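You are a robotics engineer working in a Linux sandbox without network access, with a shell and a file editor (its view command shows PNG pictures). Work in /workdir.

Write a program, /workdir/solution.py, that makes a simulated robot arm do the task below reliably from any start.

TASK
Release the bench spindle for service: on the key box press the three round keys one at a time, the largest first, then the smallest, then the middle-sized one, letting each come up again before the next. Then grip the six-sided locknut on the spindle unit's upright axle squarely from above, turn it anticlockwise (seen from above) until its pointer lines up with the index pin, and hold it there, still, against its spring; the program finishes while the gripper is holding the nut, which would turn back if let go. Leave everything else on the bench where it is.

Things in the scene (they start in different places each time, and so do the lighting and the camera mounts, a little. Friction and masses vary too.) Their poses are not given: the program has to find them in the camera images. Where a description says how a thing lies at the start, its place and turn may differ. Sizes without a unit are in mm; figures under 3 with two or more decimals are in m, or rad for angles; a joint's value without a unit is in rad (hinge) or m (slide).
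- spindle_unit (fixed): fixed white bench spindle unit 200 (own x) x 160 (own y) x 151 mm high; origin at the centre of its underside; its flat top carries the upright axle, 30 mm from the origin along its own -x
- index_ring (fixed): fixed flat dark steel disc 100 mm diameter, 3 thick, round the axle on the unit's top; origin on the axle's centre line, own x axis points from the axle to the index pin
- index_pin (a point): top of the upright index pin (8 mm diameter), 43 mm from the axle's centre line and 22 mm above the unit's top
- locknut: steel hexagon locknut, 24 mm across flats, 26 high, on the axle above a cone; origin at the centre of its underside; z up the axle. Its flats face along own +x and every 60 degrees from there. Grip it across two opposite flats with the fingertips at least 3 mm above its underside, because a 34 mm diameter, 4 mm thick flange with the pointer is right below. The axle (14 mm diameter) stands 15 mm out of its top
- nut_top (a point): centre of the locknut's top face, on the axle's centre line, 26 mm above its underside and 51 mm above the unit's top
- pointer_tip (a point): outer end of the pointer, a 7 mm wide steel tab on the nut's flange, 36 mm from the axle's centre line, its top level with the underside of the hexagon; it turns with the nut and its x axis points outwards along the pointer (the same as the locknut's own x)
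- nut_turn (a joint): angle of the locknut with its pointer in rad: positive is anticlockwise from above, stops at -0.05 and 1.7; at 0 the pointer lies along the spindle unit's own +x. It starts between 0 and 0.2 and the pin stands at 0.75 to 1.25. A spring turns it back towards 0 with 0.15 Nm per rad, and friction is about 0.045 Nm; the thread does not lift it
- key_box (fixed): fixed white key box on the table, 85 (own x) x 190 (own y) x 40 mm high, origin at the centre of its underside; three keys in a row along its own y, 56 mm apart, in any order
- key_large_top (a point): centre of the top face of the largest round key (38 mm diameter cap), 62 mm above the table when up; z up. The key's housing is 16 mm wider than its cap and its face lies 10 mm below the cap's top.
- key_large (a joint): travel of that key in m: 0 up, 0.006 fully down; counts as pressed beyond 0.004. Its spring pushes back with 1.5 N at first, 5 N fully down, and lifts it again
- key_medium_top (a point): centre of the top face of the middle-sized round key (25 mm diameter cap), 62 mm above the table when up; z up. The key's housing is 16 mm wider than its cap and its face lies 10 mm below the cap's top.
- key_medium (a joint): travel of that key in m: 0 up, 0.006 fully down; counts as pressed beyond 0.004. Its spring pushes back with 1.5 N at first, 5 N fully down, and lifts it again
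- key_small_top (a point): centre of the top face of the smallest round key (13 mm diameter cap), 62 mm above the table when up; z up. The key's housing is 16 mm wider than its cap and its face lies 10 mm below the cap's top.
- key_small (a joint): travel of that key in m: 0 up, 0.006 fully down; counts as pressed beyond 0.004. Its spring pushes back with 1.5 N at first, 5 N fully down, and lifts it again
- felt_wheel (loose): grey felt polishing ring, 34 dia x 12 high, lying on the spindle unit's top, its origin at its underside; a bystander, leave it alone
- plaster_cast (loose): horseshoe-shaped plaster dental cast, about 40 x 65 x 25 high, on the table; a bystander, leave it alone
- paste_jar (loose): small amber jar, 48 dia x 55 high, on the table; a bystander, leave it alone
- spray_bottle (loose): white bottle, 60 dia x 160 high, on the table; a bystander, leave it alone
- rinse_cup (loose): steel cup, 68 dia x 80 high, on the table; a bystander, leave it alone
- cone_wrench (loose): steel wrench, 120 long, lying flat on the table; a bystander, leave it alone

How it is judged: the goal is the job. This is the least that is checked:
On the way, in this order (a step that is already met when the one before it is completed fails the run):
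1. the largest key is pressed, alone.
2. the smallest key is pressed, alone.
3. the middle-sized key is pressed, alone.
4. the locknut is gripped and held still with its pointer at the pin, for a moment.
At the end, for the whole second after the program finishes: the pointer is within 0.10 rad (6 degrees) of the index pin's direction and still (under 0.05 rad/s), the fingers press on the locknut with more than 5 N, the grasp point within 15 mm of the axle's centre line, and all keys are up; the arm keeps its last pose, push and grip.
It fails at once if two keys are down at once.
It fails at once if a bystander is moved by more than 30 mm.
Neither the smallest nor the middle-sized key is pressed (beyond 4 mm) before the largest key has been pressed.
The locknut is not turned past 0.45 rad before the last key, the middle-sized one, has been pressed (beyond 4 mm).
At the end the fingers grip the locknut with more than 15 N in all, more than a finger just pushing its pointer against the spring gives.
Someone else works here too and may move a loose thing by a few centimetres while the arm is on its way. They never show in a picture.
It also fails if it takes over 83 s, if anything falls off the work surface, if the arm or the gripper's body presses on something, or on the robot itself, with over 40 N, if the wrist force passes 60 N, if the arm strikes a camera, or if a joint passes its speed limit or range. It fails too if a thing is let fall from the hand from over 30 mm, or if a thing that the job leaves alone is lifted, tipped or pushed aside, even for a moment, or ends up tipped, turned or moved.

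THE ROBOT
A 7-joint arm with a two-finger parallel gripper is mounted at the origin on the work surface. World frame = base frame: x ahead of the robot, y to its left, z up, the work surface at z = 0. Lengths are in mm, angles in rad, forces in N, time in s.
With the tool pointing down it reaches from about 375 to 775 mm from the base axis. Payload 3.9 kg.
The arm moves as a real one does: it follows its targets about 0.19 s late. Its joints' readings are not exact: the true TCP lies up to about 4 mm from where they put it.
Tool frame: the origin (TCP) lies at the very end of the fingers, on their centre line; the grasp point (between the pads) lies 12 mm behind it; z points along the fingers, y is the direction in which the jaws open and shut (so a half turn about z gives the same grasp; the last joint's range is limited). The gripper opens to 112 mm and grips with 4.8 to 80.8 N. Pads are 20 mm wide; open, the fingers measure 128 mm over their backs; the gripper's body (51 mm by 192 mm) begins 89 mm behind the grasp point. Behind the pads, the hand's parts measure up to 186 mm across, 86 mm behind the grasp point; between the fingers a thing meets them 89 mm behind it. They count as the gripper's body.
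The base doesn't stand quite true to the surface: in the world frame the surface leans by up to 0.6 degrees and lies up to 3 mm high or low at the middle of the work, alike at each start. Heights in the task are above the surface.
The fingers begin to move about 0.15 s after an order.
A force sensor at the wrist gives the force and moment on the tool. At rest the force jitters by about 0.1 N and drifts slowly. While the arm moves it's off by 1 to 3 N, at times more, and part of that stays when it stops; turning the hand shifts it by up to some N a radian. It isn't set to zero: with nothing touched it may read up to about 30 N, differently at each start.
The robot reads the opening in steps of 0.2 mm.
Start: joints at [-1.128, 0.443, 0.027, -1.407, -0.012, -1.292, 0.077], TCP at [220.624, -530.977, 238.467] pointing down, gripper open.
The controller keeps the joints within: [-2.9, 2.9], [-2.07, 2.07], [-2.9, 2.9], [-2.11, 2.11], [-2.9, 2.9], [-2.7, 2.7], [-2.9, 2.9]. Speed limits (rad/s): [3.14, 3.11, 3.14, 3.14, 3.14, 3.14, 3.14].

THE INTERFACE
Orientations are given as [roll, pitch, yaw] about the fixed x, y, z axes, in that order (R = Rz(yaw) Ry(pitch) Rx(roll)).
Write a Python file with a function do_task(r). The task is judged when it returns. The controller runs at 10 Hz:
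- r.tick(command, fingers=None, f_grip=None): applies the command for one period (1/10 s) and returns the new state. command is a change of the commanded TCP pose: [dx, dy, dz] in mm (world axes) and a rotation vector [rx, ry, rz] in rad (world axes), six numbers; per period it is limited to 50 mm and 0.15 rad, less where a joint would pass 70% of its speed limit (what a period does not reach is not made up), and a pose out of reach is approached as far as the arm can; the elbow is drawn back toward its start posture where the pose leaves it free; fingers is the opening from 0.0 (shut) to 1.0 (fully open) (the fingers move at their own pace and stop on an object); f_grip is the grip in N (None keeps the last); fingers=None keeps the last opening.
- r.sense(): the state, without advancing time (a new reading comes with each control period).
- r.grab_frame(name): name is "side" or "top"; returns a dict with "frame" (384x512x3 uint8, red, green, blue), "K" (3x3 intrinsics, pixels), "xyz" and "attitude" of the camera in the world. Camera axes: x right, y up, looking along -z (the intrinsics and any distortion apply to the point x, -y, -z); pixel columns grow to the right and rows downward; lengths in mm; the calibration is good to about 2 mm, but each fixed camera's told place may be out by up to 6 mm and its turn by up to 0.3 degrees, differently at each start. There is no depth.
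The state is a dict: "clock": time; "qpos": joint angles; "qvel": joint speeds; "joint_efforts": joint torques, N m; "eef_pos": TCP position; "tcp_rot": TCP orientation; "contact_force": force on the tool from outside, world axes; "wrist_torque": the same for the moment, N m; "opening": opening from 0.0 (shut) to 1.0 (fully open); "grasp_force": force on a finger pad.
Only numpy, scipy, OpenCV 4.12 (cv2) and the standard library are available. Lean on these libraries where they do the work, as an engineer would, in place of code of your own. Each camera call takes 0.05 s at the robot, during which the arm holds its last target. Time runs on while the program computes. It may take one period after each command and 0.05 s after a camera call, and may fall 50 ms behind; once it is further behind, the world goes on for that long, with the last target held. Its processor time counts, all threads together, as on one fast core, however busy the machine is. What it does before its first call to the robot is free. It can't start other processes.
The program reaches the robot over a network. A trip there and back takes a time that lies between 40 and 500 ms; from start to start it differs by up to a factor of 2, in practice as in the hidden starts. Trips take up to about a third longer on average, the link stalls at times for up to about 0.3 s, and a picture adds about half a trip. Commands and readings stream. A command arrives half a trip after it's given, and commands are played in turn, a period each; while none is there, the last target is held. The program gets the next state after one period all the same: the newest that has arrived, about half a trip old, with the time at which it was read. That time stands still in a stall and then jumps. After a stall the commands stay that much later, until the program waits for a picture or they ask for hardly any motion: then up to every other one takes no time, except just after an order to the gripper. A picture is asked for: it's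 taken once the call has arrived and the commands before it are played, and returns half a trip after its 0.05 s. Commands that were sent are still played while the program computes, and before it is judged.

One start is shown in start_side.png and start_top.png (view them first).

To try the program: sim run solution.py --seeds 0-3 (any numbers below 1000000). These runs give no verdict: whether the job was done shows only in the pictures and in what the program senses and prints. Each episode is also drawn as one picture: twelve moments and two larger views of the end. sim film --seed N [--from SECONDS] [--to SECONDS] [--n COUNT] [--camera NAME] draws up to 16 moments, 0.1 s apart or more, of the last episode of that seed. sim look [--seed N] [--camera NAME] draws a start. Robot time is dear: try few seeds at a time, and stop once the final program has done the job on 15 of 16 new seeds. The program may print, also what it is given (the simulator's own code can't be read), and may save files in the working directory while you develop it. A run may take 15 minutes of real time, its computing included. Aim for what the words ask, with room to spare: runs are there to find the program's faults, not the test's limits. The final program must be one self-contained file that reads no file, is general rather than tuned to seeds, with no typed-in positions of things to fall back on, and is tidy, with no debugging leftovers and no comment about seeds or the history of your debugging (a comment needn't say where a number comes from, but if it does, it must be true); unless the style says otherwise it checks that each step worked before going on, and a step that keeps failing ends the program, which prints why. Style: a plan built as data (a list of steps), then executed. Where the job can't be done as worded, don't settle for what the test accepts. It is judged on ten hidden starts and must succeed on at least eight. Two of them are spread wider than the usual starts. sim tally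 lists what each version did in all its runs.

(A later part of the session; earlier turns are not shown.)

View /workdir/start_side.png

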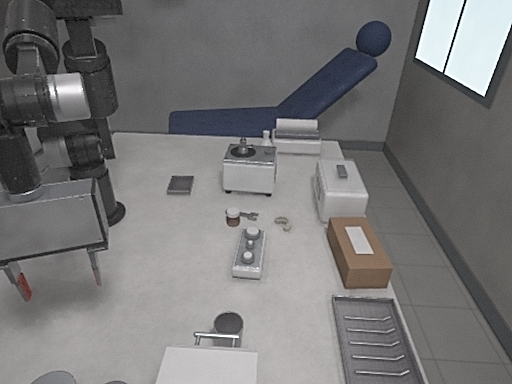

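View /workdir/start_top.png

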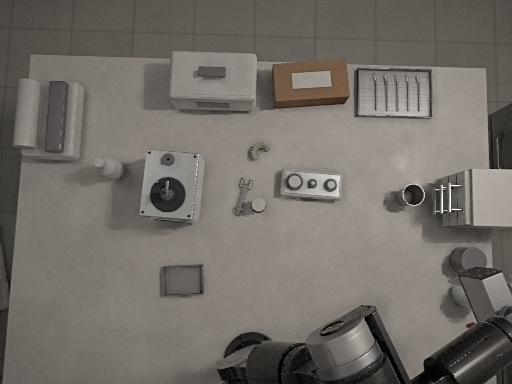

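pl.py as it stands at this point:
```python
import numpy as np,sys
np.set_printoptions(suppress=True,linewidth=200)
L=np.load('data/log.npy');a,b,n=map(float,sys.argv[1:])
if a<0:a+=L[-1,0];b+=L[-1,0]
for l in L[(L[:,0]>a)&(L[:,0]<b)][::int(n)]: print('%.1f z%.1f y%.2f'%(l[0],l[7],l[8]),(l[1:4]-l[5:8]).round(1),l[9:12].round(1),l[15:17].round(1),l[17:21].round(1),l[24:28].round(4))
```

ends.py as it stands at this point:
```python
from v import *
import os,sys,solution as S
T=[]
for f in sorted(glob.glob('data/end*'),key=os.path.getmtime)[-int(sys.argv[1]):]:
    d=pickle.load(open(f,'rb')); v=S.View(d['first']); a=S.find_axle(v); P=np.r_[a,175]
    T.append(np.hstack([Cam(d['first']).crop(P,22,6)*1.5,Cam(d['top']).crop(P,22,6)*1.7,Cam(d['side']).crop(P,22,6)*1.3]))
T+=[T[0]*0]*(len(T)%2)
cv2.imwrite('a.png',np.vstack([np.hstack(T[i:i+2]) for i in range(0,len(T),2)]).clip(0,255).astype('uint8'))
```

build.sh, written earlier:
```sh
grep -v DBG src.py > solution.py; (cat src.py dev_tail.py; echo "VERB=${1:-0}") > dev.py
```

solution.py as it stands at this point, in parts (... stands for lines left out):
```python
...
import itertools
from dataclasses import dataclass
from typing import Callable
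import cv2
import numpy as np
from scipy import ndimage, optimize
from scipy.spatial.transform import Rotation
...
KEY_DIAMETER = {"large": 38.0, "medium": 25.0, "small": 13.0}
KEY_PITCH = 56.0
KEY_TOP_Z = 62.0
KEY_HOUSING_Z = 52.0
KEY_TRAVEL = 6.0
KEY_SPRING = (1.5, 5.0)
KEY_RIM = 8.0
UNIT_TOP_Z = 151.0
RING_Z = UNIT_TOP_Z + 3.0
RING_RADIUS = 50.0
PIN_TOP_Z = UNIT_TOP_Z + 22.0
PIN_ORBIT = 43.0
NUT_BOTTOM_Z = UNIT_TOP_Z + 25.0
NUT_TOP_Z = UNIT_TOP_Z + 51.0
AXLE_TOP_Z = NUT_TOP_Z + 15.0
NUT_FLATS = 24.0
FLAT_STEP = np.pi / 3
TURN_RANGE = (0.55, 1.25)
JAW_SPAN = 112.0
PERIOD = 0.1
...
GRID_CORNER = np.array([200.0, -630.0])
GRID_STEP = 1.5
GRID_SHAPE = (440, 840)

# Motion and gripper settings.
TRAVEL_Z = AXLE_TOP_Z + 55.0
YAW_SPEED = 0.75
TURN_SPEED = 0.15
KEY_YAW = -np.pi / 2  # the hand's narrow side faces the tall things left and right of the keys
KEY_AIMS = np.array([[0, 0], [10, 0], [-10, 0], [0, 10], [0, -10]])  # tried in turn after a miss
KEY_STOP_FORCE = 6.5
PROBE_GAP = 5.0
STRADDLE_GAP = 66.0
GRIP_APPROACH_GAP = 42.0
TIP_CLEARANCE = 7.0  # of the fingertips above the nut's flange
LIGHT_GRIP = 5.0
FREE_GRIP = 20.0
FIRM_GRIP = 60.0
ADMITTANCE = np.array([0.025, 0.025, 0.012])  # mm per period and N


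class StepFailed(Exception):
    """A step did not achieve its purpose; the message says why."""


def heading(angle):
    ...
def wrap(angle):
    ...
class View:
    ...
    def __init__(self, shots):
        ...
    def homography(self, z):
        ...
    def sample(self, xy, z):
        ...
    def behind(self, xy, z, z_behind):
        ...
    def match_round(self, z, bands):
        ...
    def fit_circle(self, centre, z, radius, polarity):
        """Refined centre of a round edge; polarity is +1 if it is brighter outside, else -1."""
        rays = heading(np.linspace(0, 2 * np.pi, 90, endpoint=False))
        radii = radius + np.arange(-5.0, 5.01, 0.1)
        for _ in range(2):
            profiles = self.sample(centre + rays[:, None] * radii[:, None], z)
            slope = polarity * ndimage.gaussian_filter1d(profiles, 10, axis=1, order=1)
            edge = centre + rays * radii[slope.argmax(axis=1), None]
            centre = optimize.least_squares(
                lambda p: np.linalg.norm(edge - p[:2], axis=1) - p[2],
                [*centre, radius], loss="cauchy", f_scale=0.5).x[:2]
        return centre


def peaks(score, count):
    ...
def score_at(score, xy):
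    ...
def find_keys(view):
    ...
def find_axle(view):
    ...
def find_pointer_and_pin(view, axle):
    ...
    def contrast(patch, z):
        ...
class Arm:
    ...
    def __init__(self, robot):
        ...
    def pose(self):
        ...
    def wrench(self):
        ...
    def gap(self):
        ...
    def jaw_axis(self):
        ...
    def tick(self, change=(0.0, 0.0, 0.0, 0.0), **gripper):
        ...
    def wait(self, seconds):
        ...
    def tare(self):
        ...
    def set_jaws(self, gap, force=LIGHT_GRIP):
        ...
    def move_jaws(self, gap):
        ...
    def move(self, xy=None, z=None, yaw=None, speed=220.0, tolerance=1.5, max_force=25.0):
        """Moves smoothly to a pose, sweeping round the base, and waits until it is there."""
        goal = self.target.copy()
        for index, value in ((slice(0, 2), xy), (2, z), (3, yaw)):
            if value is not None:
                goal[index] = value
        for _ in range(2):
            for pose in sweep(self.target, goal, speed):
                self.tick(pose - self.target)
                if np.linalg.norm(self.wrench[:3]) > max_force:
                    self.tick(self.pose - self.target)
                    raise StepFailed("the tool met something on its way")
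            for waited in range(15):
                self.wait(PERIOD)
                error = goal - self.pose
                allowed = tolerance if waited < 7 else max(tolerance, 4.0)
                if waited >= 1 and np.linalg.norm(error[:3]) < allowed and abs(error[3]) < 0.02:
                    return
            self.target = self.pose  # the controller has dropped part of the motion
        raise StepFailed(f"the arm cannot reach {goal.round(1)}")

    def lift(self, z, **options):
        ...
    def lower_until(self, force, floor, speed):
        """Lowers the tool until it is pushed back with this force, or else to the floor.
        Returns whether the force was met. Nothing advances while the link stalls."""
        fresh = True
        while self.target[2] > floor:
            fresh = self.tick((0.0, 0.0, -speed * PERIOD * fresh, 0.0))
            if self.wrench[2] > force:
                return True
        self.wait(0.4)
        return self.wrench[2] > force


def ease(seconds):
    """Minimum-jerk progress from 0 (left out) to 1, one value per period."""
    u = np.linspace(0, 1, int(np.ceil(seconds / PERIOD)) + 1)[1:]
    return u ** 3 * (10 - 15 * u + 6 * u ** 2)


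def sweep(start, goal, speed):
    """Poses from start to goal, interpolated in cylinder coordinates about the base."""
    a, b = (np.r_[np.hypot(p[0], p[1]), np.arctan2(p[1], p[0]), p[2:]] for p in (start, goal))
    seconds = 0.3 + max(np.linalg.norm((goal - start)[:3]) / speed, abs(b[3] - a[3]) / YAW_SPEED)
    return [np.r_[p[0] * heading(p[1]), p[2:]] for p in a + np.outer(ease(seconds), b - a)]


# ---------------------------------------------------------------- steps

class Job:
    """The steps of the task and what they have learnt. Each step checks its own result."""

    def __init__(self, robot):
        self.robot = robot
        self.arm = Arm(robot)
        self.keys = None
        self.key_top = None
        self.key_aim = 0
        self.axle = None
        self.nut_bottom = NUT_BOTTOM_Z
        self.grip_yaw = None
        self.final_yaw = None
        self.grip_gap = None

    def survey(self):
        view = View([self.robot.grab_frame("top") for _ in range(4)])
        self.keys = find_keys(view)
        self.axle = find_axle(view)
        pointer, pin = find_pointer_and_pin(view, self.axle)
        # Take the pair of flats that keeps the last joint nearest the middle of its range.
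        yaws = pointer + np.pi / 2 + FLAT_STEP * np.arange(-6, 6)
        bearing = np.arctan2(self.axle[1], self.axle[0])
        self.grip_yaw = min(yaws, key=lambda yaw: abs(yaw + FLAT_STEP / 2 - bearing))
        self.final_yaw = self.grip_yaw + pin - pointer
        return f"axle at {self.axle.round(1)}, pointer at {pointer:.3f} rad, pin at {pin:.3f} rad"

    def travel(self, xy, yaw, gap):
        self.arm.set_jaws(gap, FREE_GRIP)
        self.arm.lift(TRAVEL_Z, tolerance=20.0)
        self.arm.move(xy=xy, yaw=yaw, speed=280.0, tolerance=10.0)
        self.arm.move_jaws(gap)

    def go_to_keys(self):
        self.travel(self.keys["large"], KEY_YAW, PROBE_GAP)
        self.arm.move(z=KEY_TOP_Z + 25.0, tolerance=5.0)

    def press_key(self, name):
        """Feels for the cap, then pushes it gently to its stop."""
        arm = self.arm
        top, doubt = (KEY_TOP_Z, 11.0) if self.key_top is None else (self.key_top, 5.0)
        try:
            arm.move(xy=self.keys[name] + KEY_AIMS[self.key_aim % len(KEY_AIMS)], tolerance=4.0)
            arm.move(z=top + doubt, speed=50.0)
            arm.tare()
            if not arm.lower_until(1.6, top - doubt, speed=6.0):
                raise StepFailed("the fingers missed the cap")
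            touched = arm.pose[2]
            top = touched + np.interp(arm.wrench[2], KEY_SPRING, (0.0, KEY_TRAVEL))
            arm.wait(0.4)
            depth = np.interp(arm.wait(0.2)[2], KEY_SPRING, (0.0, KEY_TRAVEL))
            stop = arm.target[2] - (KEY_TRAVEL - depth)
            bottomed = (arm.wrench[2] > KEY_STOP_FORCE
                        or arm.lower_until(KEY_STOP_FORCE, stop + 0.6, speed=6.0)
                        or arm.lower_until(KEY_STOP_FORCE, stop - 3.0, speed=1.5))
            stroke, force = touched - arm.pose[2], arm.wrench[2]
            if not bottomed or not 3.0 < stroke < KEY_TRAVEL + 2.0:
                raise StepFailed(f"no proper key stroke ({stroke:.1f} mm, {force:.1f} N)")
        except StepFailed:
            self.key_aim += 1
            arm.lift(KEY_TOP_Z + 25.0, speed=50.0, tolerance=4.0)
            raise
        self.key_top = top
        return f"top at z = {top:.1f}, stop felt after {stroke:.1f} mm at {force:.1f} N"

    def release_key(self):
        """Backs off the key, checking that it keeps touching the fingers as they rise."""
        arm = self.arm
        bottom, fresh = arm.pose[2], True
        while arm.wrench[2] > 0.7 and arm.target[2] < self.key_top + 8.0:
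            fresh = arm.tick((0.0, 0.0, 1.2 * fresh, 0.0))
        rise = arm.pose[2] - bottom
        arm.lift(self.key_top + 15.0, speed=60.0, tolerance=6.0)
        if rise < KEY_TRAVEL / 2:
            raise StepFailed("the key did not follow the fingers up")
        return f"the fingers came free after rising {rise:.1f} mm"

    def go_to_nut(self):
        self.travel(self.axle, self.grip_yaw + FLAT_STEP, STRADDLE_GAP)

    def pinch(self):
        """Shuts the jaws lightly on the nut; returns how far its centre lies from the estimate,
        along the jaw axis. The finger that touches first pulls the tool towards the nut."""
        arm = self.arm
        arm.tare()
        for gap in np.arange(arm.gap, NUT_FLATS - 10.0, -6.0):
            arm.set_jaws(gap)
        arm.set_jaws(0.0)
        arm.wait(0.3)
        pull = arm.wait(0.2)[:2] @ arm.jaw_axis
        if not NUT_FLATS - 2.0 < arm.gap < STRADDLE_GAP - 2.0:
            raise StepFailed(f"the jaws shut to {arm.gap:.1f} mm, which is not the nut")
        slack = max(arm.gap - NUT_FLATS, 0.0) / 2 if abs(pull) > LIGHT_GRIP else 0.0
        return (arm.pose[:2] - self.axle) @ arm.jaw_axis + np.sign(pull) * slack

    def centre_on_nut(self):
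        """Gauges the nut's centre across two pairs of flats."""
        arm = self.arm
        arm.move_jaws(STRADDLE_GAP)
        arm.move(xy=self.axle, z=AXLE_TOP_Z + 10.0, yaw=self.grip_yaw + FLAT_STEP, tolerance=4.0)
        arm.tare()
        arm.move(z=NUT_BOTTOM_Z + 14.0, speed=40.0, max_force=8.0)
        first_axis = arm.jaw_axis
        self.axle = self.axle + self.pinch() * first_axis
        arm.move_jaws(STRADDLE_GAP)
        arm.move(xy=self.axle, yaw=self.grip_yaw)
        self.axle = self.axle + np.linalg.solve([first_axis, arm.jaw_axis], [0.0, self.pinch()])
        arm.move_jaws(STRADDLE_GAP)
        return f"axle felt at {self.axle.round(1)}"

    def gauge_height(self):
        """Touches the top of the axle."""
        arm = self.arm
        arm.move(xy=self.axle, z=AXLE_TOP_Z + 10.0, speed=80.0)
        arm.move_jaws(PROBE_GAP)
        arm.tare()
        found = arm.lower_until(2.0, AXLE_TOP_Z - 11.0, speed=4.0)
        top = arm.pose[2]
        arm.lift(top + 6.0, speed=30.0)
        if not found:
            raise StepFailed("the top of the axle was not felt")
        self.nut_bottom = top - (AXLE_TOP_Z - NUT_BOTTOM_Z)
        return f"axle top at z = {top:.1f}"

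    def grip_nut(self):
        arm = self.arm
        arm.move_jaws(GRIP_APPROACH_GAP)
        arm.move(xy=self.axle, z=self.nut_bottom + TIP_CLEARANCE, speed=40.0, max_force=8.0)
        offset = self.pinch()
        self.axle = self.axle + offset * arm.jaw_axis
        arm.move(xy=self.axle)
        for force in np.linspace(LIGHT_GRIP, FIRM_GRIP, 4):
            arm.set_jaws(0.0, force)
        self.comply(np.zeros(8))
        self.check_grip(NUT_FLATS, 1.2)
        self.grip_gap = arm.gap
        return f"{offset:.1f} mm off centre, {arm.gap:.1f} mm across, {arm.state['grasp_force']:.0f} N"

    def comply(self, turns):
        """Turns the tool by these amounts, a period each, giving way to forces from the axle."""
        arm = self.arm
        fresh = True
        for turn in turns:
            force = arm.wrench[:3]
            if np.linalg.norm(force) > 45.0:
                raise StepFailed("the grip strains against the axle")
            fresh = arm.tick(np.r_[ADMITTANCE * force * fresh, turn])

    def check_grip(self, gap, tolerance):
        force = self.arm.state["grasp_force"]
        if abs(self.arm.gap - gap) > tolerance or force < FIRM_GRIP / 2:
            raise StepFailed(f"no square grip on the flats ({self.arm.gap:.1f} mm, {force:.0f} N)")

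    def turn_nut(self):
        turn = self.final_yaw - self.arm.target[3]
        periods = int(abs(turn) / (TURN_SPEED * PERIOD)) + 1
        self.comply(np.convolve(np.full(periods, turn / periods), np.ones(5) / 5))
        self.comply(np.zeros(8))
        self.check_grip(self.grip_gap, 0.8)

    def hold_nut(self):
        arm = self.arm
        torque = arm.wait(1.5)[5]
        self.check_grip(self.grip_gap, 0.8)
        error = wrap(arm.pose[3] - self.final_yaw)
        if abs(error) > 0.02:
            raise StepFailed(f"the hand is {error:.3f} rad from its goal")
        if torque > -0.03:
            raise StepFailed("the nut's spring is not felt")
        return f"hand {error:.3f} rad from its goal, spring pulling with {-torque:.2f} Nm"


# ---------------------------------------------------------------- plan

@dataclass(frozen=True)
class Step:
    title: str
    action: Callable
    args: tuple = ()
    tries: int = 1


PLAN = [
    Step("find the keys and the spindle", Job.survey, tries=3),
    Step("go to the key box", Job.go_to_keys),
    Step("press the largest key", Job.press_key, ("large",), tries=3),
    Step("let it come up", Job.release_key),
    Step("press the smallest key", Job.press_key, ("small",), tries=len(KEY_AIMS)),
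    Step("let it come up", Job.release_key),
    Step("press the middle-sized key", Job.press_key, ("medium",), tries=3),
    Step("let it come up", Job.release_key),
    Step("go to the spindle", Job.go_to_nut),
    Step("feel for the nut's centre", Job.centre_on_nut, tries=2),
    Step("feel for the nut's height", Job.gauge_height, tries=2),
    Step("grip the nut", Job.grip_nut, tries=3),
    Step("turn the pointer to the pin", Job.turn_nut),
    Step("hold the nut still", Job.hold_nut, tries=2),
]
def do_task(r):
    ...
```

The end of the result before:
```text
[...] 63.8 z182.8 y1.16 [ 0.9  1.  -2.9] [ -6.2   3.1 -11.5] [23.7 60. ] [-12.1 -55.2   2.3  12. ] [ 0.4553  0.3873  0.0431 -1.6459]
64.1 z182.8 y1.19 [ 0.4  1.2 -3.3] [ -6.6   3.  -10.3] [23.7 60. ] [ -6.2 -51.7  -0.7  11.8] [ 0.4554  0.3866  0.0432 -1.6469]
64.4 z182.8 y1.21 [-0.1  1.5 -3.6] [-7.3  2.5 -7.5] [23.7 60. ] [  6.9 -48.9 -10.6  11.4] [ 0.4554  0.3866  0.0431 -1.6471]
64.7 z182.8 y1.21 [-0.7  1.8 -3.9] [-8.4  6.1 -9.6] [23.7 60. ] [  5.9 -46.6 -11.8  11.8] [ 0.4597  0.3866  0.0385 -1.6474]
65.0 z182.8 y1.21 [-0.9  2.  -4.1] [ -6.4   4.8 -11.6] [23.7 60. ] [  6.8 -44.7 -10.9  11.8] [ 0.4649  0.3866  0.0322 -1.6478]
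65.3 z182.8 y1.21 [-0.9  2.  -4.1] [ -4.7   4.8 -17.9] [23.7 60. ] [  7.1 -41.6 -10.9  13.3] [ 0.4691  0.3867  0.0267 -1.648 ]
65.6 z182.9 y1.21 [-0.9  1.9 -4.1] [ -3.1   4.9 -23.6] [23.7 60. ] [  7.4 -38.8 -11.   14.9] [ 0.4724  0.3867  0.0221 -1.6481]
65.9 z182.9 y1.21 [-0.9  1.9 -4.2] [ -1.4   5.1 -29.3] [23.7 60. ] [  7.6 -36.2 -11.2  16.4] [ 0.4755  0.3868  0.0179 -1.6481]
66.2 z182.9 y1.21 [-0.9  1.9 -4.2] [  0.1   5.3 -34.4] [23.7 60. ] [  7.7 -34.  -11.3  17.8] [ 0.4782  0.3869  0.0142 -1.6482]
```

```bash
cd /workdir; python3 - <<'E'
s=open('src.py').read()
def rep(a,b):
    global s
    assert s.count(a)==1,a
    s=s.replace(a,b)
def block(a,b,new):
    global s
    i=s.index(a);j=s.index(b,i);s=s[:i]+new+s[j:]
rep("ADMITTANCE = np.array([0.025, 0.025, 0.012])  # mm per period and N","GIVE = 0.18  # mm by which the target yields per N while the nut is held\nGIVE_RATE = 0.25  # share of that which is taken up in each period")
rep("TURN_SPEED = 0.15","TURN_SPEED = 0.17")
rep("FIRM_GRIP = 60.0","FIRM_GRIP = 40.0")
rep("TIP_CLEARANCE = 7.0","TIP_CLEARANCE = 8.0")
rep("GRIP_APPROACH_GAP = 42.0","GRIP_APPROACH_GAP = 50.0")
s=s.replace("KEY_AIMS","AIMS").replace("self.key_aim = 0","self.misses = 0").replace("self.key_aim += 1","self.misses += 1")
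rep("AIMS[self.key_aim % len(AIMS)]","self.aim")
rep("    def survey(self):","""    @property
    def aim(self):
        \"\"\"Offset from a place seen by the camera at which the fingers feel for it.\"\"\"
        return AIMS[self.misses % len(AIMS)]

    def survey(self):""")
rep("        for _ in range(2):\n            for pose","        if np.allclose(goal, self.target):\n            return\n        for _ in range(2):\n            for pose")
block("    def release_key","    def pinch",'''    def release_key(self):
        """Rises clear of the key, checking that it stays on the fingers as they start up."""
        arm = self.arm
        bottom, rise = arm.pose[2], None
        for _ in range(40):
            arm.tick((0.0, 0.0, min(2.5, self.key_top + 16.0 - arm.target[2]), 0.0))
            if rise is None and arm.wrench[2] < 0.7:
                rise = arm.pose[2] - bottom
            if arm.pose[2] > self.key_top + 8.0:
                break
        else:
            raise StepFailed("the fingers did not rise clear of the key")
        if rise is not None and rise < 2.0:
            raise StepFailed("the key did not follow the fingers up")
        print('  rise',rise) #DBG

    def go_to_nut(self):
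        self.travel(self.axle + self.aim, self.grip_yaw + FLAT_STEP)

    def gauge_height(self):
        """Touches the top of the axle."""
        arm = self.arm
        arm.move(xy=self.axle + self.aim, tolerance=4.0)
        arm.move(z=AXLE_TOP_Z + 9.0, speed=80.0)
        arm.tare()
        found = arm.lower_until(2.0, AXLE_TOP_Z - 9.0, speed=5.0)
        top = arm.pose[2]
        arm.lift(max(top, AXLE_TOP_Z) + 12.0, speed=60.0, tolerance=6.0)
        if not found:
            self.misses += 1
            raise StepFailed("the fingers missed the top of the axle")
        self.axle = self.axle + self.aim
        self.nut_bottom = top - (AXLE_TOP_Z - NUT_BOTTOM_Z)
        return f"axle top at z = {top:.1f}"

''')
block("    def centre_on_nut","    def check_grip",'''    def centre_on_nut(self):
        """Gauges the nut's centre across two pairs of flats."""
        arm = self.arm
        arm.move_jaws(STRADDLE_GAP)
        arm.move(xy=self.axle, z=self.nut_bottom + 13.0, yaw=self.grip_yaw + FLAT_STEP,
                 speed=40.0, max_force=8.0)
        first_axis = arm.jaw_axis
        self.axle = self.axle + self.pinch() * first_axis
        arm.move_jaws(STRADDLE_GAP)
        arm.move(xy=self.axle, yaw=self.grip_yaw)
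        self.axle = self.axle + np.linalg.solve([first_axis, arm.jaw_axis], [0.0, self.pinch()])
        return f"axle felt at {self.axle.round(1)}"

    def grip_nut(self):
        arm = self.arm
        arm.move_jaws(arm.gap + 16.0)
        arm.move(xy=self.axle, z=self.nut_bottom + TIP_CLEARANCE, speed=40.0, max_force=8.0)
        offset = self.pinch()
        self.axle = self.axle + offset * arm.jaw_axis
        if abs(offset) > 3.0:
            raise StepFailed(f"the nut is {abs(offset):.1f} mm off centre")
        for force in np.linspace(LIGHT_GRIP, FIRM_GRIP, 4)[1:]:
            arm.set_jaws(0.0, force)
        arm.comply(np.zeros(6))
        self.check_grip(NUT_FLATS, 1.2)
        self.grip_gap = arm.gap
        return f"{offset:.1f} mm off centre, {arm.gap:.1f} mm across"

''')
block("    def travel","    def go_to_keys",'''    def travel(self, xy, yaw):
        """Crosses the bench above everything on it, with the fingers together."""
        self.arm.set_jaws(PROBE_GAP, FREE_GRIP)
        self.arm.lift(TRAVEL_Z, tolerance=25.0)
        self.arm.move(xy=xy, yaw=yaw, speed=280.0, tolerance=10.0)
        self.arm.move_jaws(PROBE_GAP)

''')
rep(", KEY_YAW, PROBE_GAP)",", KEY_YAW)")
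block("    def turn_nut","        error = wrap(arm.pose[3]",'''    def turn_nut(self):
        turn = self.final_yaw - self.arm.target[3]
        periods = int(abs(turn) / (TURN_SPEED * PERIOD)) + 1
        self.arm.comply(np.convolve(np.full(periods, turn / periods), np.ones(5) / 5))
        self.check_grip(self.grip_gap, 0.8)

    def hold_nut(self):
        """Lets the arm settle, then checks the grip, the angle and the spring's pull."""
        arm = self.arm
        arm.comply(np.zeros(35))
        torque = arm.wait(0.3)[5]
        self.check_grip(self.grip_gap, 0.8)
''')
rep('''        return self.wrench[2] > force
''','''        return self.wrench[2] > force

    def comply(self, turns):
        """Turns the tool by these amounts, a period each, while it holds a fixed thing.
        The target yields from the measured position, so that it cannot run away from it
        while the joints stick."""
        fresh = True
        for turn in turns:
            force = self.wrench[:3]
            if np.linalg.norm(force) > 50.0:
                self.move_jaws(STRADDLE_GAP)
                raise StepFailed("the grip strained against the axle and was opened")
            shift = GIVE_RATE * (self.pose[:3] + GIVE * force - self.target[:3])
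            fresh = self.tick(np.r_[shift * fresh, turn])
''')
rep("GRIP_APPROACH_GAP = 50.0\n","")
rep('''    Step("feel for the nut's centre", Job.centre_on_nut, tries=2),
    Step("feel for the nut's height", Job.gauge_height, tries=2),
''','''    Step("feel for the nut's height", Job.gauge_height, tries=len(AIMS)),
    Step("feel for the nut's centre", Job.centre_on_nut, tries=2),
''')
open('src.py','w').write(s)
E
sh build.sh; cat dev.py logtail.py > exp.py; sim run exp.py --seeds 2;  python3 pl.py -11 0 3
```

```text
seed 2: ran (62.98 s, 0.33 s of it while the program computed)
  peaks (forces smoothed over 0.04 s; joint_speed as a share of its limit): {'wrist_N': 27.02, 'joint_speed': 0.35}
  printed:
      0.3 s  find the keys and the spindle: axle at [487.2 208.6], pointer at -0.157 rad, pin at 0.681 rad
      5.8 s  go to the key box: done
     11.1 s  press the largest key: top at z = 63.2, stop felt after 5.0 mm at 6.7 N
      rise 8.675526634741281
     12.2 s  let it come up: done
     18.4 s  press the smallest key: top at z = 64.0, stop felt after 6.0 mm at 7.0 N
      rise 9.771706026004296
     19.6 s  let it come up: done
     25.9 s  press the middle-sized key: top at z = 64.5, stop felt after 5.8 mm at 6.7 N
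      rise 9.549932698841921
     27.0 s  let it come up: done
     33.2 s  go to the spindle: done
     38.5 s  feel for the nut's height: axle top at z = 216.1
      pinch gap 32.4 pull 10.2 defl 1.95 [-10.61  -1.57   5.23  -0.35   2.39   0.02]
      pinch gap 24.2 pull 5.3 defl 1.77 [-2.58  4.7   1.61  1.05  0.61 -0.01]
     47.6 s  feel for the nut's centre: axle felt at [481.5 211.7]
      pinch gap 24.2 pull 2.1 defl -0.07 [-4.31  0.47 10.03  0.04  0.96 -0.06]
     51.6 s  grip the nut: -0.1 mm off centre, 23.9 mm across
     57.0 s  turn the pointer to the pin: done
     60.8 s  hold the nut still: hand 0.002 rad from its goal, spring pulling with 0.17 Nm
    end [  1.23   6.67 -12.5    1.16  -0.23  -0.17] 23.91564674397859 [ 0.49  0.39 -0.   -1.65 -0.   -1.1  -0.72] [ 0.005 -0.001 -0.009  0.002  0.003  0.001 -0.004]
seed 2 drawn, picture: /workdir/pics/film_12_2.png
1 run
49.9 z183.4 y0.37 [-0.   0.4 -0.3] [-0.   0.2 -0.2] [40.3  0. ] [ -9.5 -17.9   4.2   6.2] [ 0.5303  0.4044 -0.0593 -1.6264]
50.2 z183.0 y0.37 [0.  0.4 0.1] [-0.   0.1  0.1] [32.  0.] [ -9.5 -24.1   4.2   6.3] [ 0.5277  0.4044 -0.0557 -1.6271]
50.5 z182.8 y0.37 [0.1 0.1 0.3] [-3.7  0.2  6.8] [24.2  5. ] [-10.3 -32.1   4.1   5.2] [ 0.5257  0.4043 -0.0525 -1.6274]
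50.8 z182.7 y0.37 [0.  0.1 0.4] [-4.4  0.5  9.9] [24.2  5. ] [-10.5 -34.    4.1   4.9] [ 0.5236  0.4043 -0.0497 -1.6276]
51.1 z182.6 y0.37 [-0.4  0.   1. ] [-8.3 -0.8 15.4] [23.9 28.3] [-10.8 -35.6   4.4   3.9] [ 0.5218  0.4043 -0.0473 -1.6277]
51.4 z182.6 y0.37 [-1.1 -0.1  2.4] [-7.4 -0.4 16.7] [23.9 40. ] [-10.7 -37.7   4.5   4.4] [ 0.5204  0.4039 -0.0451 -1.6281]
51.7 z182.7 y0.37 [-0.8  0.1  2.1] [0.7 1.4 2.5] [23.9 40. ] [ -9.8 -45.6   4.1   4.8] [ 0.5191  0.4028 -0.043  -1.6293]
52.0 z182.8 y0.37 [0.2 0.2 0.1] [ 5.6  2.3 -8.5] [23.9 40. ] [ -9.5 -50.3   3.9   6.2] [ 0.5173  0.4014 -0.0405 -1.6309]
52.3 z182.7 y0.39 [ 0.5  0.3 -0.6] [ 3.3  2.  -6.9] [23.9 40. ] [-10.  -49.5   3.9   6.4] [ 0.513   0.4005 -0.0349 -1.6318]
52.6 z182.7 y0.44 [ 0.5  0.4 -1. ] [ 1.8  2.5 -5.5] [23.9 40. ] [-10.3 -48.9   3.5   6.6] [ 0.5052  0.3984 -0.0245 -1.6339]
52.9 z182.7 y0.49 [ 0.2  0.4 -0.8] [-0.7  1.7 -1.5] [23.9 40. ] [-10.8 -46.9   3.5   6.4] [ 0.4985  0.3966 -0.0154 -1.636 ]
53.2 z182.7 y0.54 [-0.   0.4 -0.4] [-2.5  2.2  1.3] [23.9 40. ] [-11.  -45.5   3.5   6.3] [ 0.4924  0.3947 -0.0071 -1.6382]
53.5 z182.7 y0.59 [-0.3  0.4 -0.1] [-1.9  2.3 -1.7] [23.9 40. ] [-10.9 -46.6   3.4   6.8] [ 0.4868  0.393   0.0006 -1.6403]
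53.8 z182.7 y0.64 [-0.2  0.4 -0.4] [ 0.1  2.7 -5.9] [23.9 40. ] [-10.5 -49.    3.5   7.6] [ 0.4823  0.3915  0.0071 -1.6421]
54.1 z182.8 y0.69 [-0.1  0.5 -0.9] [ 1.   2.  -7.8] [23.9 40. ] [-10.2 -50.1   3.6   7.9] [ 0.4779  0.3902  0.0129 -1.6434]
54.4 z182.7 y0.74 [ 0.1  0.4 -1.1] [ 0.7  1.9 -5.6] [23.9 40. ] [-10.3 -48.7   3.8   7.4] [ 0.474   0.3894  0.0183 -1.6444]
54.7 z182.7 y0.79 [ 0.   0.4 -0.8] [-2.   2.  -0.2] [23.9 40. ] [-10.5 -46.2   3.8   6.7] [ 0.4703  0.3885  0.0232 -1.6454]
55.0 z182.7 y0.84 [-0.2  0.4 -0.3] [-2.2  1.5  0.7] [23.9 40. ] [-10.6 -45.2   3.9   6.3] [ 0.4672  0.3878  0.0273 -1.6463]
55.3 z182.7 y0.89 [-0.3  0.3 -0.1] [-1.2  1.8 -1.6] [23.9 40. ] [-10.3 -46.8   4.    6.8] [ 0.4644  0.3869  0.031  -1.6473]
55.6 z182.8 y0.94 [-0.1  0.3 -0.5] [ 0.8  1.7 -7. ] [23.9 40. ] [-10.  -49.2   3.9   7.4] [ 0.4619  0.3862  0.0344 -1.6481]
55.9 z182.8 y0.99 [ 0.1  0.4 -1. ] [ 0.   2.2 -7. ] [23.9 40. ] [-10.  -49.6   4.    7.9] [ 0.4597  0.3857  0.0374 -1.6487]
56.2 z182.7 y1.04 [-0.   0.3 -1. ] [-1.1  1.8 -3.9] [23.9 40. ] [-10.2 -47.8   4.1   7.5] [ 0.4577  0.3854  0.0401 -1.649 ]
56.5 z182.7 y1.09 [-0.2  0.3 -0.7] [-1.3  1.9 -1.1] [23.9 40. ] [-10.4 -46.3   4.    6.7] [ 0.4559  0.3851  0.0425 -1.6495]
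56.8 z182.7 y1.14 [-0.2  0.3 -0.4] [-1.1  2.  -1. ] [23.9 40. ] [-10.4 -46.    4.    6.4] [ 0.4543  0.3845  0.0446 -1.6502]
57.1 z182.7 y1.18 [-0.2  0.4 -0.3] [-0.8  1.8 -2.5] [23.9 40. ] [ -8.9 -46.9   3.1   7. ] [ 0.4536  0.3843  0.0456 -1.6504]
57.4 z182.7 y1.20 [-0.1  0.3 -0.4] [-0.8  1.9 -2.6] [23.9 40. ] [  4.9 -43.6  -8.7  10.4] [ 0.4536  0.3843  0.0456 -1.6505]
57.7 z182.8 y1.21 [-0.1  0.8 -0.8] [ 0.2  7.5 -9.9] [23.9 40. ] [  7.  -38.6 -11.2  13.5] [ 0.4575  0.3844  0.0401 -1.6505]
58.0 z182.8 y1.21 [ 0.1  1.1 -1.7] [  2.4   7.3 -17.6] [23.9 40. ] [  7.5 -32.9 -11.   15.8] [ 0.4623  0.3844  0.0338 -1.6506]
58.3 z182.9 y1.21 [ 0.3  1.2 -2.9] [  3.3   6.6 -24.4] [23.9 40. ] [  8.  -25.  -10.8  17.2] [ 0.4667  0.3845  0.0282 -1.6507]
58.6 z182.8 y1.21 [ 0.4  1.2 -3.3] [  1.8   7.2 -11.5] [23.9 40. ] [  7.5 -19.4 -10.7  17.8] [ 0.4706  0.3851  0.023  -1.6505]
58.9 z182.7 y1.21 [ 0.3  1.3 -2.2] [ 1.   7.2 -5.7] [23.9 40. ] [  7.2 -16.2 -10.8  18.1] [ 0.4741  0.3855  0.0184 -1.6503]
59.2 z182.8 y1.21 [ 0.2  1.2 -1.7] [  1.    6.7 -11.3] [23.9 40. ] [  7.6 -19.3 -10.7  19.8] [ 0.477   0.3861  0.0145 -1.6496]
59.5 z182.8 y1.21 [ 0.2  1.2 -2.1] [  1.8   6.6 -14.8] [23.9 40. ] [  7.7 -21.  -10.7  20.7] [ 0.4796  0.3867  0.0109 -1.6489]
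59.8 z182.8 y1.21 [ 0.3  1.2 -2.4] [  1.5   6.6 -13.1] [23.9 40. ] [  7.6 -20.2 -10.8  20.2] [ 0.4821  0.3873  0.0075 -1.6482]
60.1 z182.8 y1.21 [ 0.2  1.2 -2.3] [  1.1   6.6 -11.2] [23.9 40. ] [  7.5 -19.2 -10.8  19.8] [ 0.4842  0.3879  0.0047 -1.6476]
60.4 z182.8 y1.21 [ 0.2  1.2 -2.1] [  0.9   6.4 -11.4] [23.9 40. ] [  7.5 -19.5 -10.8  19.9] [ 0.4861  0.3883  0.0021 -1.647 ]
60.7 z182.8 y1.21 [ 0.2  1.2 -2.1] [  1.2   6.5 -12.5] [23.9 40. ] [  7.6 -19.9 -10.8  20.1] [ 0.4878  0.3887 -0.0002 -1.6466]
```

```bash
cd /workdir; sim run dev.py --seeds 102,111,118,124 ; python3 ends.py 4
```

View /workdir/a.png

```text
seed 102: ran (60.24 s, 0.38 s of it while the program computed)
  peaks (forces smoothed over 0.04 s; joint_speed as a share of its limit): {'wrist_N': 25.98, 'joint_speed': 0.38}
  printed:
      0.3 s  find the keys and the spindle: axle at [473.3 237.5], pointer at 0.044 rad, pin at 0.986 rad
      6.0 s  go to the key box: done
     11.7 s  press the largest key: top at z = 62.8, stop felt after 5.4 mm at 6.7 N
      rise 8.771374947919433
     12.9 s  let it come up: done
     18.4 s  press the smallest key: top at z = 63.6, stop felt after 5.7 mm at 6.5 N
      rise 9.013483339741846
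     19.5 s  let it come up: done
     24.9 s  press the middle-sized key: top at z = 62.8, stop felt after 5.6 mm at 8.1 N
      rise 9.59308588694389
     26.0 s  let it come up: done
     31.1 s  go to the spindle: done
     36.0 s  feel for the nut's height: axle top at z = 215.9
      pinch gap 23.9 pull 4.9 defl 1.50 [-1.1   5.32  2.78  1.16  0.32 -0.04]
      pinch gap 24.2 pull -10.1 defl -4.14 [-6.95 -7.61  5.5  -1.67  1.6   0.04]
     44.9 s  feel for the nut's centre: axle felt at [468.4 236.1]
      pinch gap 23.9 pull 1.1 defl -0.06 [ 0.61  1.04 -0.2   0.18 -0.08 -0.01]
     48.3 s  grip the nut: -0.1 mm off centre, 23.9 mm across
     54.3 s  turn the pointer to the pin: done
     58.1 s  hold the nut still: hand 0.002 rad from its goal, spring pulling with 0.22 Nm
    end [  0.68   6.62 -11.98   1.28   0.08  -0.22] 23.91564674397859 [ 0.54  0.39 -0.   -1.65 -0.   -1.1   0.08] [ 0.008  0.001 -0.007  0.002  0.002 -0.002 -0.004]
seed 111: ran (60.69 s, 0.32 s of it while the program computed)
  peaks (forces smoothed over 0.04 s; joint_speed as a share of its limit): {'wrist_N': 36.67, 'joint_speed': 0.35}
  printed:
      0.3 s  find the keys and the spindle: axle at [468.4 176.2], pointer at 0.113 rad, pin at 0.899 rad
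      5.6 s  go to the key box: done
     11.1 s  press the largest key: top at z = 63.4, stop felt after 5.2 mm at 6.7 N
      rise 8.02842035266815
     12.2 s  let it come up: done
     18.1 s  press the smallest key: top at z = 64.6, stop felt after 5.8 mm at 7.0 N
      rise 7.024487406394677
     19.1 s  let it come up: done
     25.8 s  press the middle-sized key: top at z = 63.8, stop felt after 5.8 mm at 8.1 N
      rise 7.99088332311608
     26.9 s  let it come up: done
     32.1 s  go to the spindle: done
     36.8 s  feel for the nut's height: axle top at z = 216.1
      pinch gap 35.0 pull 9.9 defl 3.51 [-8.77  5.94  5.01  1.41  1.95  0.1 ]
      pinch gap 27.7 pull 9.6 defl 3.06 [ 6.96  7.53 -6.39  1.68 -1.51 -0.02]
     45.9 s  feel for the nut's centre: axle felt at [467.6 186.8]
      pinch gap 23.9 pull -3.7 defl 0.17 [-6.83 -1.87  8.7  -0.52  1.55  0.01]
     49.6 s  grip the nut: 0.2 mm off centre, 23.9 mm across
     54.8 s  turn the pointer to the pin: done
     58.5 s  hold the nut still: hand 0.002 rad from its goal, spring pulling with 0.15 Nm
    end [  2.38   7.1  -12.58   1.33  -0.6   -0.15] 23.91564674397859 [ 0.47  0.35 -0.02 -1.7   0.01 -1.08  0.07] [ 0.004  0.005 -0.007 -0.     0.004 -0.002 -0.003]
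seed 118: ran (63.22 s, 0.34 s of it while the program computed)
  peaks (forces smoothed over 0.04 s; joint_speed as a share of its limit): {'wrist_N': 25.35, 'joint_speed': 0.53}
  printed:
      0.4 s  find the keys and the spindle: axle at [ 512.1 -259. ], pointer at -0.017 rad, pin at 0.890 rad
      7.8 s  go to the key box: done
     13.7 s  press the largest key: top at z = 63.5, stop felt after 6.1 mm at 6.6 N
      rise 8.14514181424552
     14.8 s  let it come up: done
     20.9 s  press the smallest key: top at z = 62.6, stop felt after 5.8 mm at 6.7 N
      rise 12.076818299092615
     22.0 s  let it come up: done
     27.4 s  press the middle-sized key: top at z = 62.1, stop felt after 4.8 mm at 9.0 N
      rise 10.52164213739379
     28.5 s  let it come up: done
     33.5 s  go to the spindle: done
     38.2 s  feel for the nut's height: axle top at z = 218.0
      pinch gap 24.2 pull -1.1 defl -0.38 [ 1.67 -0.74  0.39 -0.18 -0.31  0.02]
      pinch gap 23.9 pull 7.1 defl 2.80 [ 3.94  5.95  0.27  1.32 -0.89  0.02]
     47.1 s  feel for the nut's centre: axle felt at [ 515.1 -257.7]
      pinch gap 23.9 pull 2.4 defl 0.01 [-2.99  4.79  7.57  1.01  0.66 -0.01]
     51.2 s  grip the nut: 0.0 mm off centre, 23.9 mm across
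     57.0 s  turn the pointer to the pin: done
     60.8 s  hold the nut still: hand 0.003 rad from its goal, spring pulling with 0.12 Nm
    end [  6.5    6.61 -12.54   1.36  -1.69  -0.12] 23.91564674397859 [-0.43  0.48  0.05 -1.5  -0.02 -1.16 -0.75] [ 0.009 -0.    -0.006  0.001  0.005  0.002 -0.003]
seed 124: ran (69.68 s, 0.33 s of it while the program computed)
  peaks (forces smoothed over 0.04 s; joint_speed as a share of its limit): {'wrist_N': 35.16, 'joint_speed': 0.55}
  printed:
      0.3 s  find the keys and the spindle: axle at [ 536.5 -182.7], pointer at 0.157 rad, pin at 1.422 rad
      9.6 s  go to the key box: done
     15.1 s  press the largest key: top at z = 60.9, stop felt after 5.6 mm at 6.7 N
      rise 9.687961748267725
     16.1 s  let it come up: done
     22.3 s  press the smallest key: top at z = 61.1, stop felt after 6.1 mm at 6.8 N
      rise 9.072507944904409
     23.4 s  let it come up: done
     29.1 s  press the middle-sized key: top at z = 60.7, stop felt after 5.6 mm at 7.1 N
      rise 8.86955810612168
     30.2 s  let it come up: done
     35.5 s  go to the spindle: done
     39.8 s  feel for the nut's height: axle top at z = 217.8
      pinch gap 35.0 pull 10.1 defl 1.82 [-8.6   5.99  6.53  1.39  1.95  0.04]
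      pinch gap 23.9 pull -6.0 defl -1.98 [-1.24 -5.81 -2.01 -1.26  0.24  0.02]
     48.4 s  feel for the nut's centre: axle felt at [ 530.1 -178.4]
      pinch gap 23.9 pull -0.4 defl -0.10 [-0.22 -0.41  0.33 -0.09 -0.05 -0.03]
     52.0 s  grip the nut: -0.1 mm off centre, 23.9 mm across
     59.9 s  turn the pointer to the pin: done
    hold the nut still: try 1 of 2 failed: the nut's spring is not felt
    hold the nut still: try 2 of 2 failed: the nut's spring is not felt
    Stopped: could not hold the nut still.
    end [ 3.86  2.21 -8.85  0.2  -1.01  0.22] 23.91564674397859 [-0.26  0.45  0.01 -1.55 -0.01 -1.14 -1.15] [ 0.002  0.001 -0.003 -0.    -0.001 -0.005 -0.003]
seed 102 drawn, picture: /workdir/pics/film_16_102.png
seed 111 drawn, picture: /workdir/pics/film_16_111.png
seed 118 drawn, picture: /workdir/pics/film_16_118.png
seed 124 drawn, picture: /workdir/pics/film_16_124.png
4 run
```

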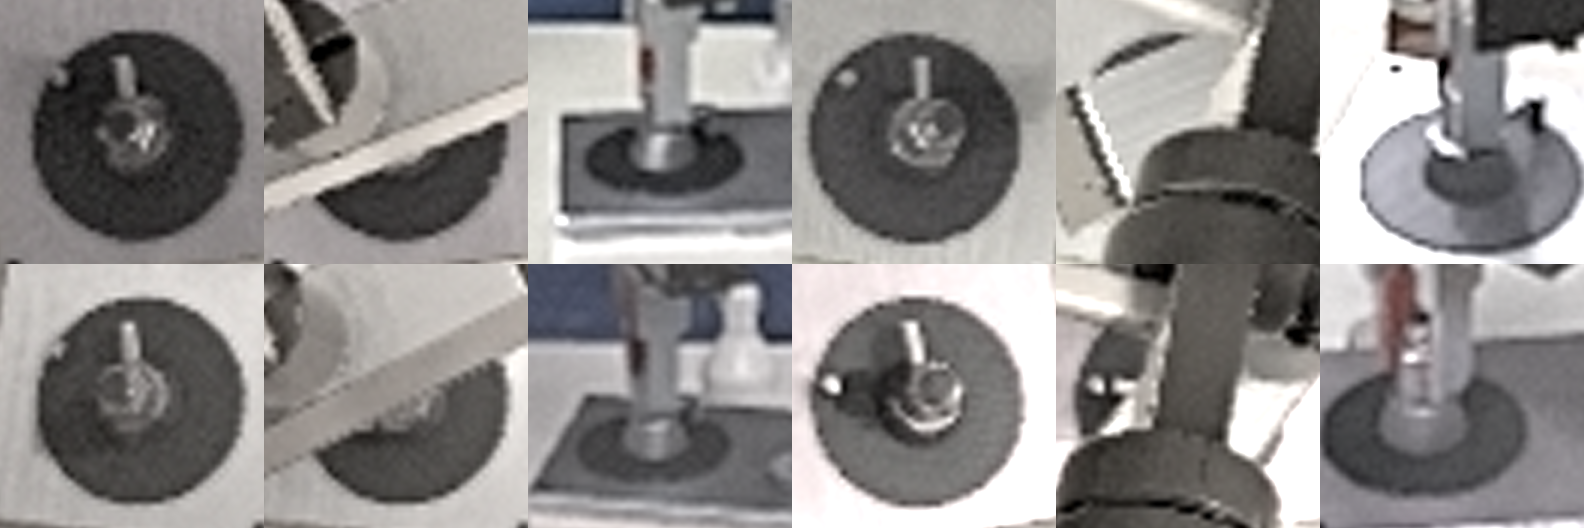

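```bash
cd /workdir; sim run exp.py --seeds 124 | grep -v rise; python3 - <<'E'
import numpy as np
np.set_printoptions(suppress=True,linewidth=200)
L=np.load('data/log.npy')
F=np.linalg.norm(L[:,9:12],axis=1)
for i,l in enumerate(L):
    if F[i]>18 or (l[0]>51 and i%4==0): print('%.1f z%.1f y%.3f'%(l[0],l[7],l[8]),(l[1:4]-l[5:8]).round(1),l[9:12].round(1),l[12:15].round(2),l[15:17].round(1),l[23].round(2))
E
```

```text
seed 124: ran (69.68 s, 0.33 s of it while the program computed)
  peaks (forces smoothed over 0.04 s; joint_speed as a share of its limit): {'wrist_N': 35.16, 'joint_speed': 0.55}
  printed:
      0.3 s  find the keys and the spindle: axle at [ 536.5 -182.7], pointer at 0.157 rad, pin at 1.422 rad
      9.6 s  go to the key box: done
     15.1 s  press the largest key: top at z = 60.9, stop felt after 5.6 mm at 6.7 N
     16.1 s  let it come up: done
     22.3 s  press the smallest key: top at z = 61.1, stop felt after 6.1 mm at 6.8 N
     23.4 s  let it come up: done
     29.1 s  press the middle-sized key: top at z = 60.7, stop felt after 5.6 mm at 7.1 N
     30.2 s  let it come up: done
     35.5 s  go to the spindle: done
     39.8 s  feel for the nut's height: axle top at z = 217.8
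      pinch gap 35.0 pull 10.1 defl 1.82 [-8.6   5.99  6.53  1.39  1.95  0.04]
      pinch gap 23.9 pull -6.0 defl -1.98 [-1.24 -5.81 -2.01 -1.26  0.24  0.02]
     48.4 s  feel for the nut's centre: axle felt at [ 530.1 -178.4]
      pinch gap 23.9 pull -0.4 defl -0.10 [-0.22 -0.41  0.33 -0.09 -0.05 -0.03]
     52.0 s  grip the nut: -0.1 mm off centre, 23.9 mm across
     59.9 s  turn the pointer to the pin: done
    hold the nut still: try 1 of 2 failed: the nut's spring is not felt
    hold the nut still: try 2 of 2 failed: the nut's spring is not felt
    Stopped: could not hold the nut still.
    end [ 3.86  2.21 -8.85  0.2  -1.01  0.22] 23.91564674397859 [-0.26  0.45  0.01 -1.55 -0.01 -1.14 -1.15] [ 0.002  0.001 -0.003 -0.    -0.001 -0.005 -0.003]
seed 124 drawn, picture: /workdir/pics/film_17_124.png
1 run
44.1 z189.3 y0.680 [ 4.4 -6.   0.5] [-15.4  15.   22.4] [ 2.92  3.54 -0.04] [23.9 20.7] -0.57
44.2 z189.2 y0.680 [ 4.4 -6.   0.6] [-14.1  12.4  21.8] [ 2.85  3.28 -0.  ] [24.2  9.7] -0.58
51.4 z184.8 y-0.367 [ 0.1  0.1 -0. ] [-0.2 -0.5  0.4] [-0.13 -0.02 -0.04] [23.9 16.7] 0.49
51.8 z184.9 y-0.367 [-0.1 -0.   0.1] [-0.6 -0.6  0.8] [-0.19  0.   -0.04] [23.9 40. ] 0.48
52.2 z184.9 y-0.366 [-0.1 -0.1  0.1] [-0.2 -0.7 -0.2] [-0.2  -0.07 -0.04] [23.9 40. ] 0.46
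52.6 z184.9 y-0.354 [ 0.  -0.1 -0.1] [ 0.1 -0.6 -0.7] [-0.18 -0.16 -0.05] [23.9 40. ] -0.55
53.0 z184.9 y-0.297 [ 0.  -0.1 -0.1] [ 0.2 -0.2 -0.1] [-0.12 -0.18 -0.03] [23.9 40. ] -0.58
53.4 z184.9 y-0.228 [0.  0.  0.1] [-0.   0.1  0.9] [-0.03 -0.07 -0.01] [23.9 40. ] -0.63
53.8 z184.9 y-0.162 [-0.   0.1  0.1] [ 0.4  0.5 -0.1] [-0.08 -0.09  0.01] [23.9 40. ] -0.61
54.2 z184.9 y-0.094 [ 0.   0.1 -0.1] [-0.2  0.3 -0.3] [-0.12 -0.04  0.01] [23.9 40. ] -0.62
54.6 z184.9 y-0.025 [ 0.   0.  -0.2] [ 0.4  0.5 -1.2] [-0.2  -0.11  0.02] [23.9 40. ] -0.59
55.0 z184.9 y0.041 [ 0.   0.  -0.1] [-0.1  0.1  0.4] [-0.18 -0.04  0.05] [23.9 40. ] -0.65
55.4 z184.9 y0.110 [-0.1  0.   0.1] [-0.3  0.6  1.3] [-0.16  0.05  0.06] [23.9 40. ] -0.65
55.8 z184.9 y0.176 [-0.1  0.   0.1] [-0.1  0.5  0.2] [-0.26 -0.04  0.07] [23.9 40. ] -0.67
56.2 z184.9 y0.243 [ 0.  0. -0.] [ 0.3 -0.2 -1.1] [-0.32 -0.12  0.07] [23.9 40. ] -0.69
56.6 z184.9 y0.311 [-0.  -0.  -0.1] [-0.4 -0.1 -0.5] [-0.29 -0.02  0.09] [23.9 40. ] -0.69
57.0 z184.9 y0.378 [-0.1  0.  -0. ] [-0.1 -0.   0.1] [-0.32 -0.13  0.11] [23.9 40. ] -0.71
57.4 z184.9 y0.446 [-0.  0.  0.] [ 0.2 -0.1 -0.1] [-0.33 -0.2   0.11] [23.9 40. ] -0.74
57.8 z184.9 y0.515 [ 0.   0.  -0.1] [ 0.4 -0.1  0.4] [-0.35 -0.23  0.12] [23.9 40. ] -0.72
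58.2 z184.9 y0.581 [0. 0. 0.] [-0.2  0.   0. ] [-0.32 -0.17  0.13] [23.9 40. ] -0.7
58.6 z184.9 y0.648 [-0.1  0.  -0. ] [-0.8  0.2 -0.4] [-0.39 -0.15  0.16] [23.9 40. ] -0.7
59.0 z184.9 y0.716 [-0.  -0.  -0.1] [ 0.5 -0.1 -0.8] [-0.42 -0.28  0.15] [23.9 40. ] -0.74
59.4 z184.9 y0.783 [ 0.  -0.  -0.1] [-0.4  0.3 -0.1] [-0.39 -0.21  0.16] [23.9 40. ] -0.76
59.8 z184.9 y0.850 [-0.1 -0.   0.1] [-0.8  0.2  1. ] [-0.33 -0.09  0.17] [23.9 40. ] -0.77
60.2 z184.9 y0.895 [-0.1 -0.   0.2] [-1.3  0.3  1.1] [-0.3  -0.08  0.17] [23.9 40. ] -0.77
60.6 z185.0 y0.900 [ 0.3  0.5 -0.3] [ 4.2  3.4 -7.5] [ 0.4  -1.26  0.18] [23.9 40. ] -0.74
61.0 z185.0 y0.900 [ 0.8  0.3 -1.7] [  6.3   0.6 -18.7] [-0.16 -1.66  0.2 ] [23.9 40. ] -0.73
61.1 z185.1 y0.900 [ 0.9  0.3 -2.2] [  6.5   0.4 -21.1] [-0.23 -1.66  0.19] [23.9 40. ] -0.72
61.4 z184.9 y0.900 [ 1.   0.2 -2.4] [ 5.9  1.7 -7.7] [ 0.13 -1.46  0.18] [23.9 40. ] -0.74
61.8 z184.9 y0.900 [ 0.8  0.4 -1.4] [ 3.1  3.1 -4.8] [ 0.4  -0.81  0.2 ] [23.9 40. ] -0.75
62.2 z185.0 y0.900 [ 0.7  0.4 -1.5] [  4.9   1.6 -11.2] [ 0.07 -1.26  0.2 ] [23.9 40. ] -0.7
62.6 z185.0 y0.900 [ 0.9  0.3 -1.9] [  4.9   1.9 -10.1] [ 0.11 -1.25  0.2 ] [23.9 40. ] -0.69
63.0 z184.9 y0.900 [ 0.8  0.4 -1.6] [ 3.4  2.4 -7.4] [ 0.31 -0.89  0.2 ] [23.9 40. ] -0.69
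63.4 z185.0 y0.900 [ 0.7  0.4 -1.5] [ 4.4  2.1 -9.6] [ 0.16 -1.13  0.21] [23.9 40. ] -0.7
63.8 z185.0 y0.900 [ 0.7  0.4 -1.6] [  4.7   1.9 -10.1] [ 0.1  -1.21  0.21] [23.9 40. ] -0.69
64.2 z185.0 y0.900 [ 0.8  0.4 -1.7] [ 4.1  2.3 -8.7] [ 0.2  -1.04  0.21] [23.9 40. ] -0.71
64.6 z185.0 y0.900 [ 0.7  0.4 -1.5] [ 3.5  2.4 -8.6] [ 0.23 -0.96  0.22] [23.9 40. ] -0.71
65.0 z185.0 y0.900 [ 0.7  0.4 -1.6] [ 4.5  1.9 -9.5] [ 0.15 -1.13  0.21] [23.9 40. ] -0.7
65.4 z184.9 y0.900 [ 0.7  0.4 -1.6] [ 3.5  2.5 -8.3] [ 0.25 -0.93  0.22] [23.9 40. ] -0.69
65.8 z184.9 y0.900 [ 0.7  0.4 -1.6] [ 3.9  2.1 -9.2] [ 0.2  -1.04  0.21] [23.9 40. ] -0.68
66.2 z185.0 y0.900 [ 0.7  0.4 -1.6] [ 4.1  2.2 -9.1] [ 0.18 -1.05  0.21] [23.9 40. ] -0.74
66.6 z184.9 y0.900 [ 0.7  0.4 -1.6] [ 3.9  2.3 -8.7] [ 0.21 -0.98  0.22] [23.9 40. ] -0.73
67.0 z184.9 y0.900 [ 0.7  0.4 -1.6] [ 3.8  2.4 -8.9] [ 0.22 -0.99  0.21] [23.9 40. ] -0.72
67.4 z184.9 y0.900 [ 0.7  0.4 -1.6] [ 3.9  2.1 -9.1] [ 0.19 -1.01  0.21] [23.9 40. ] -0.72
```

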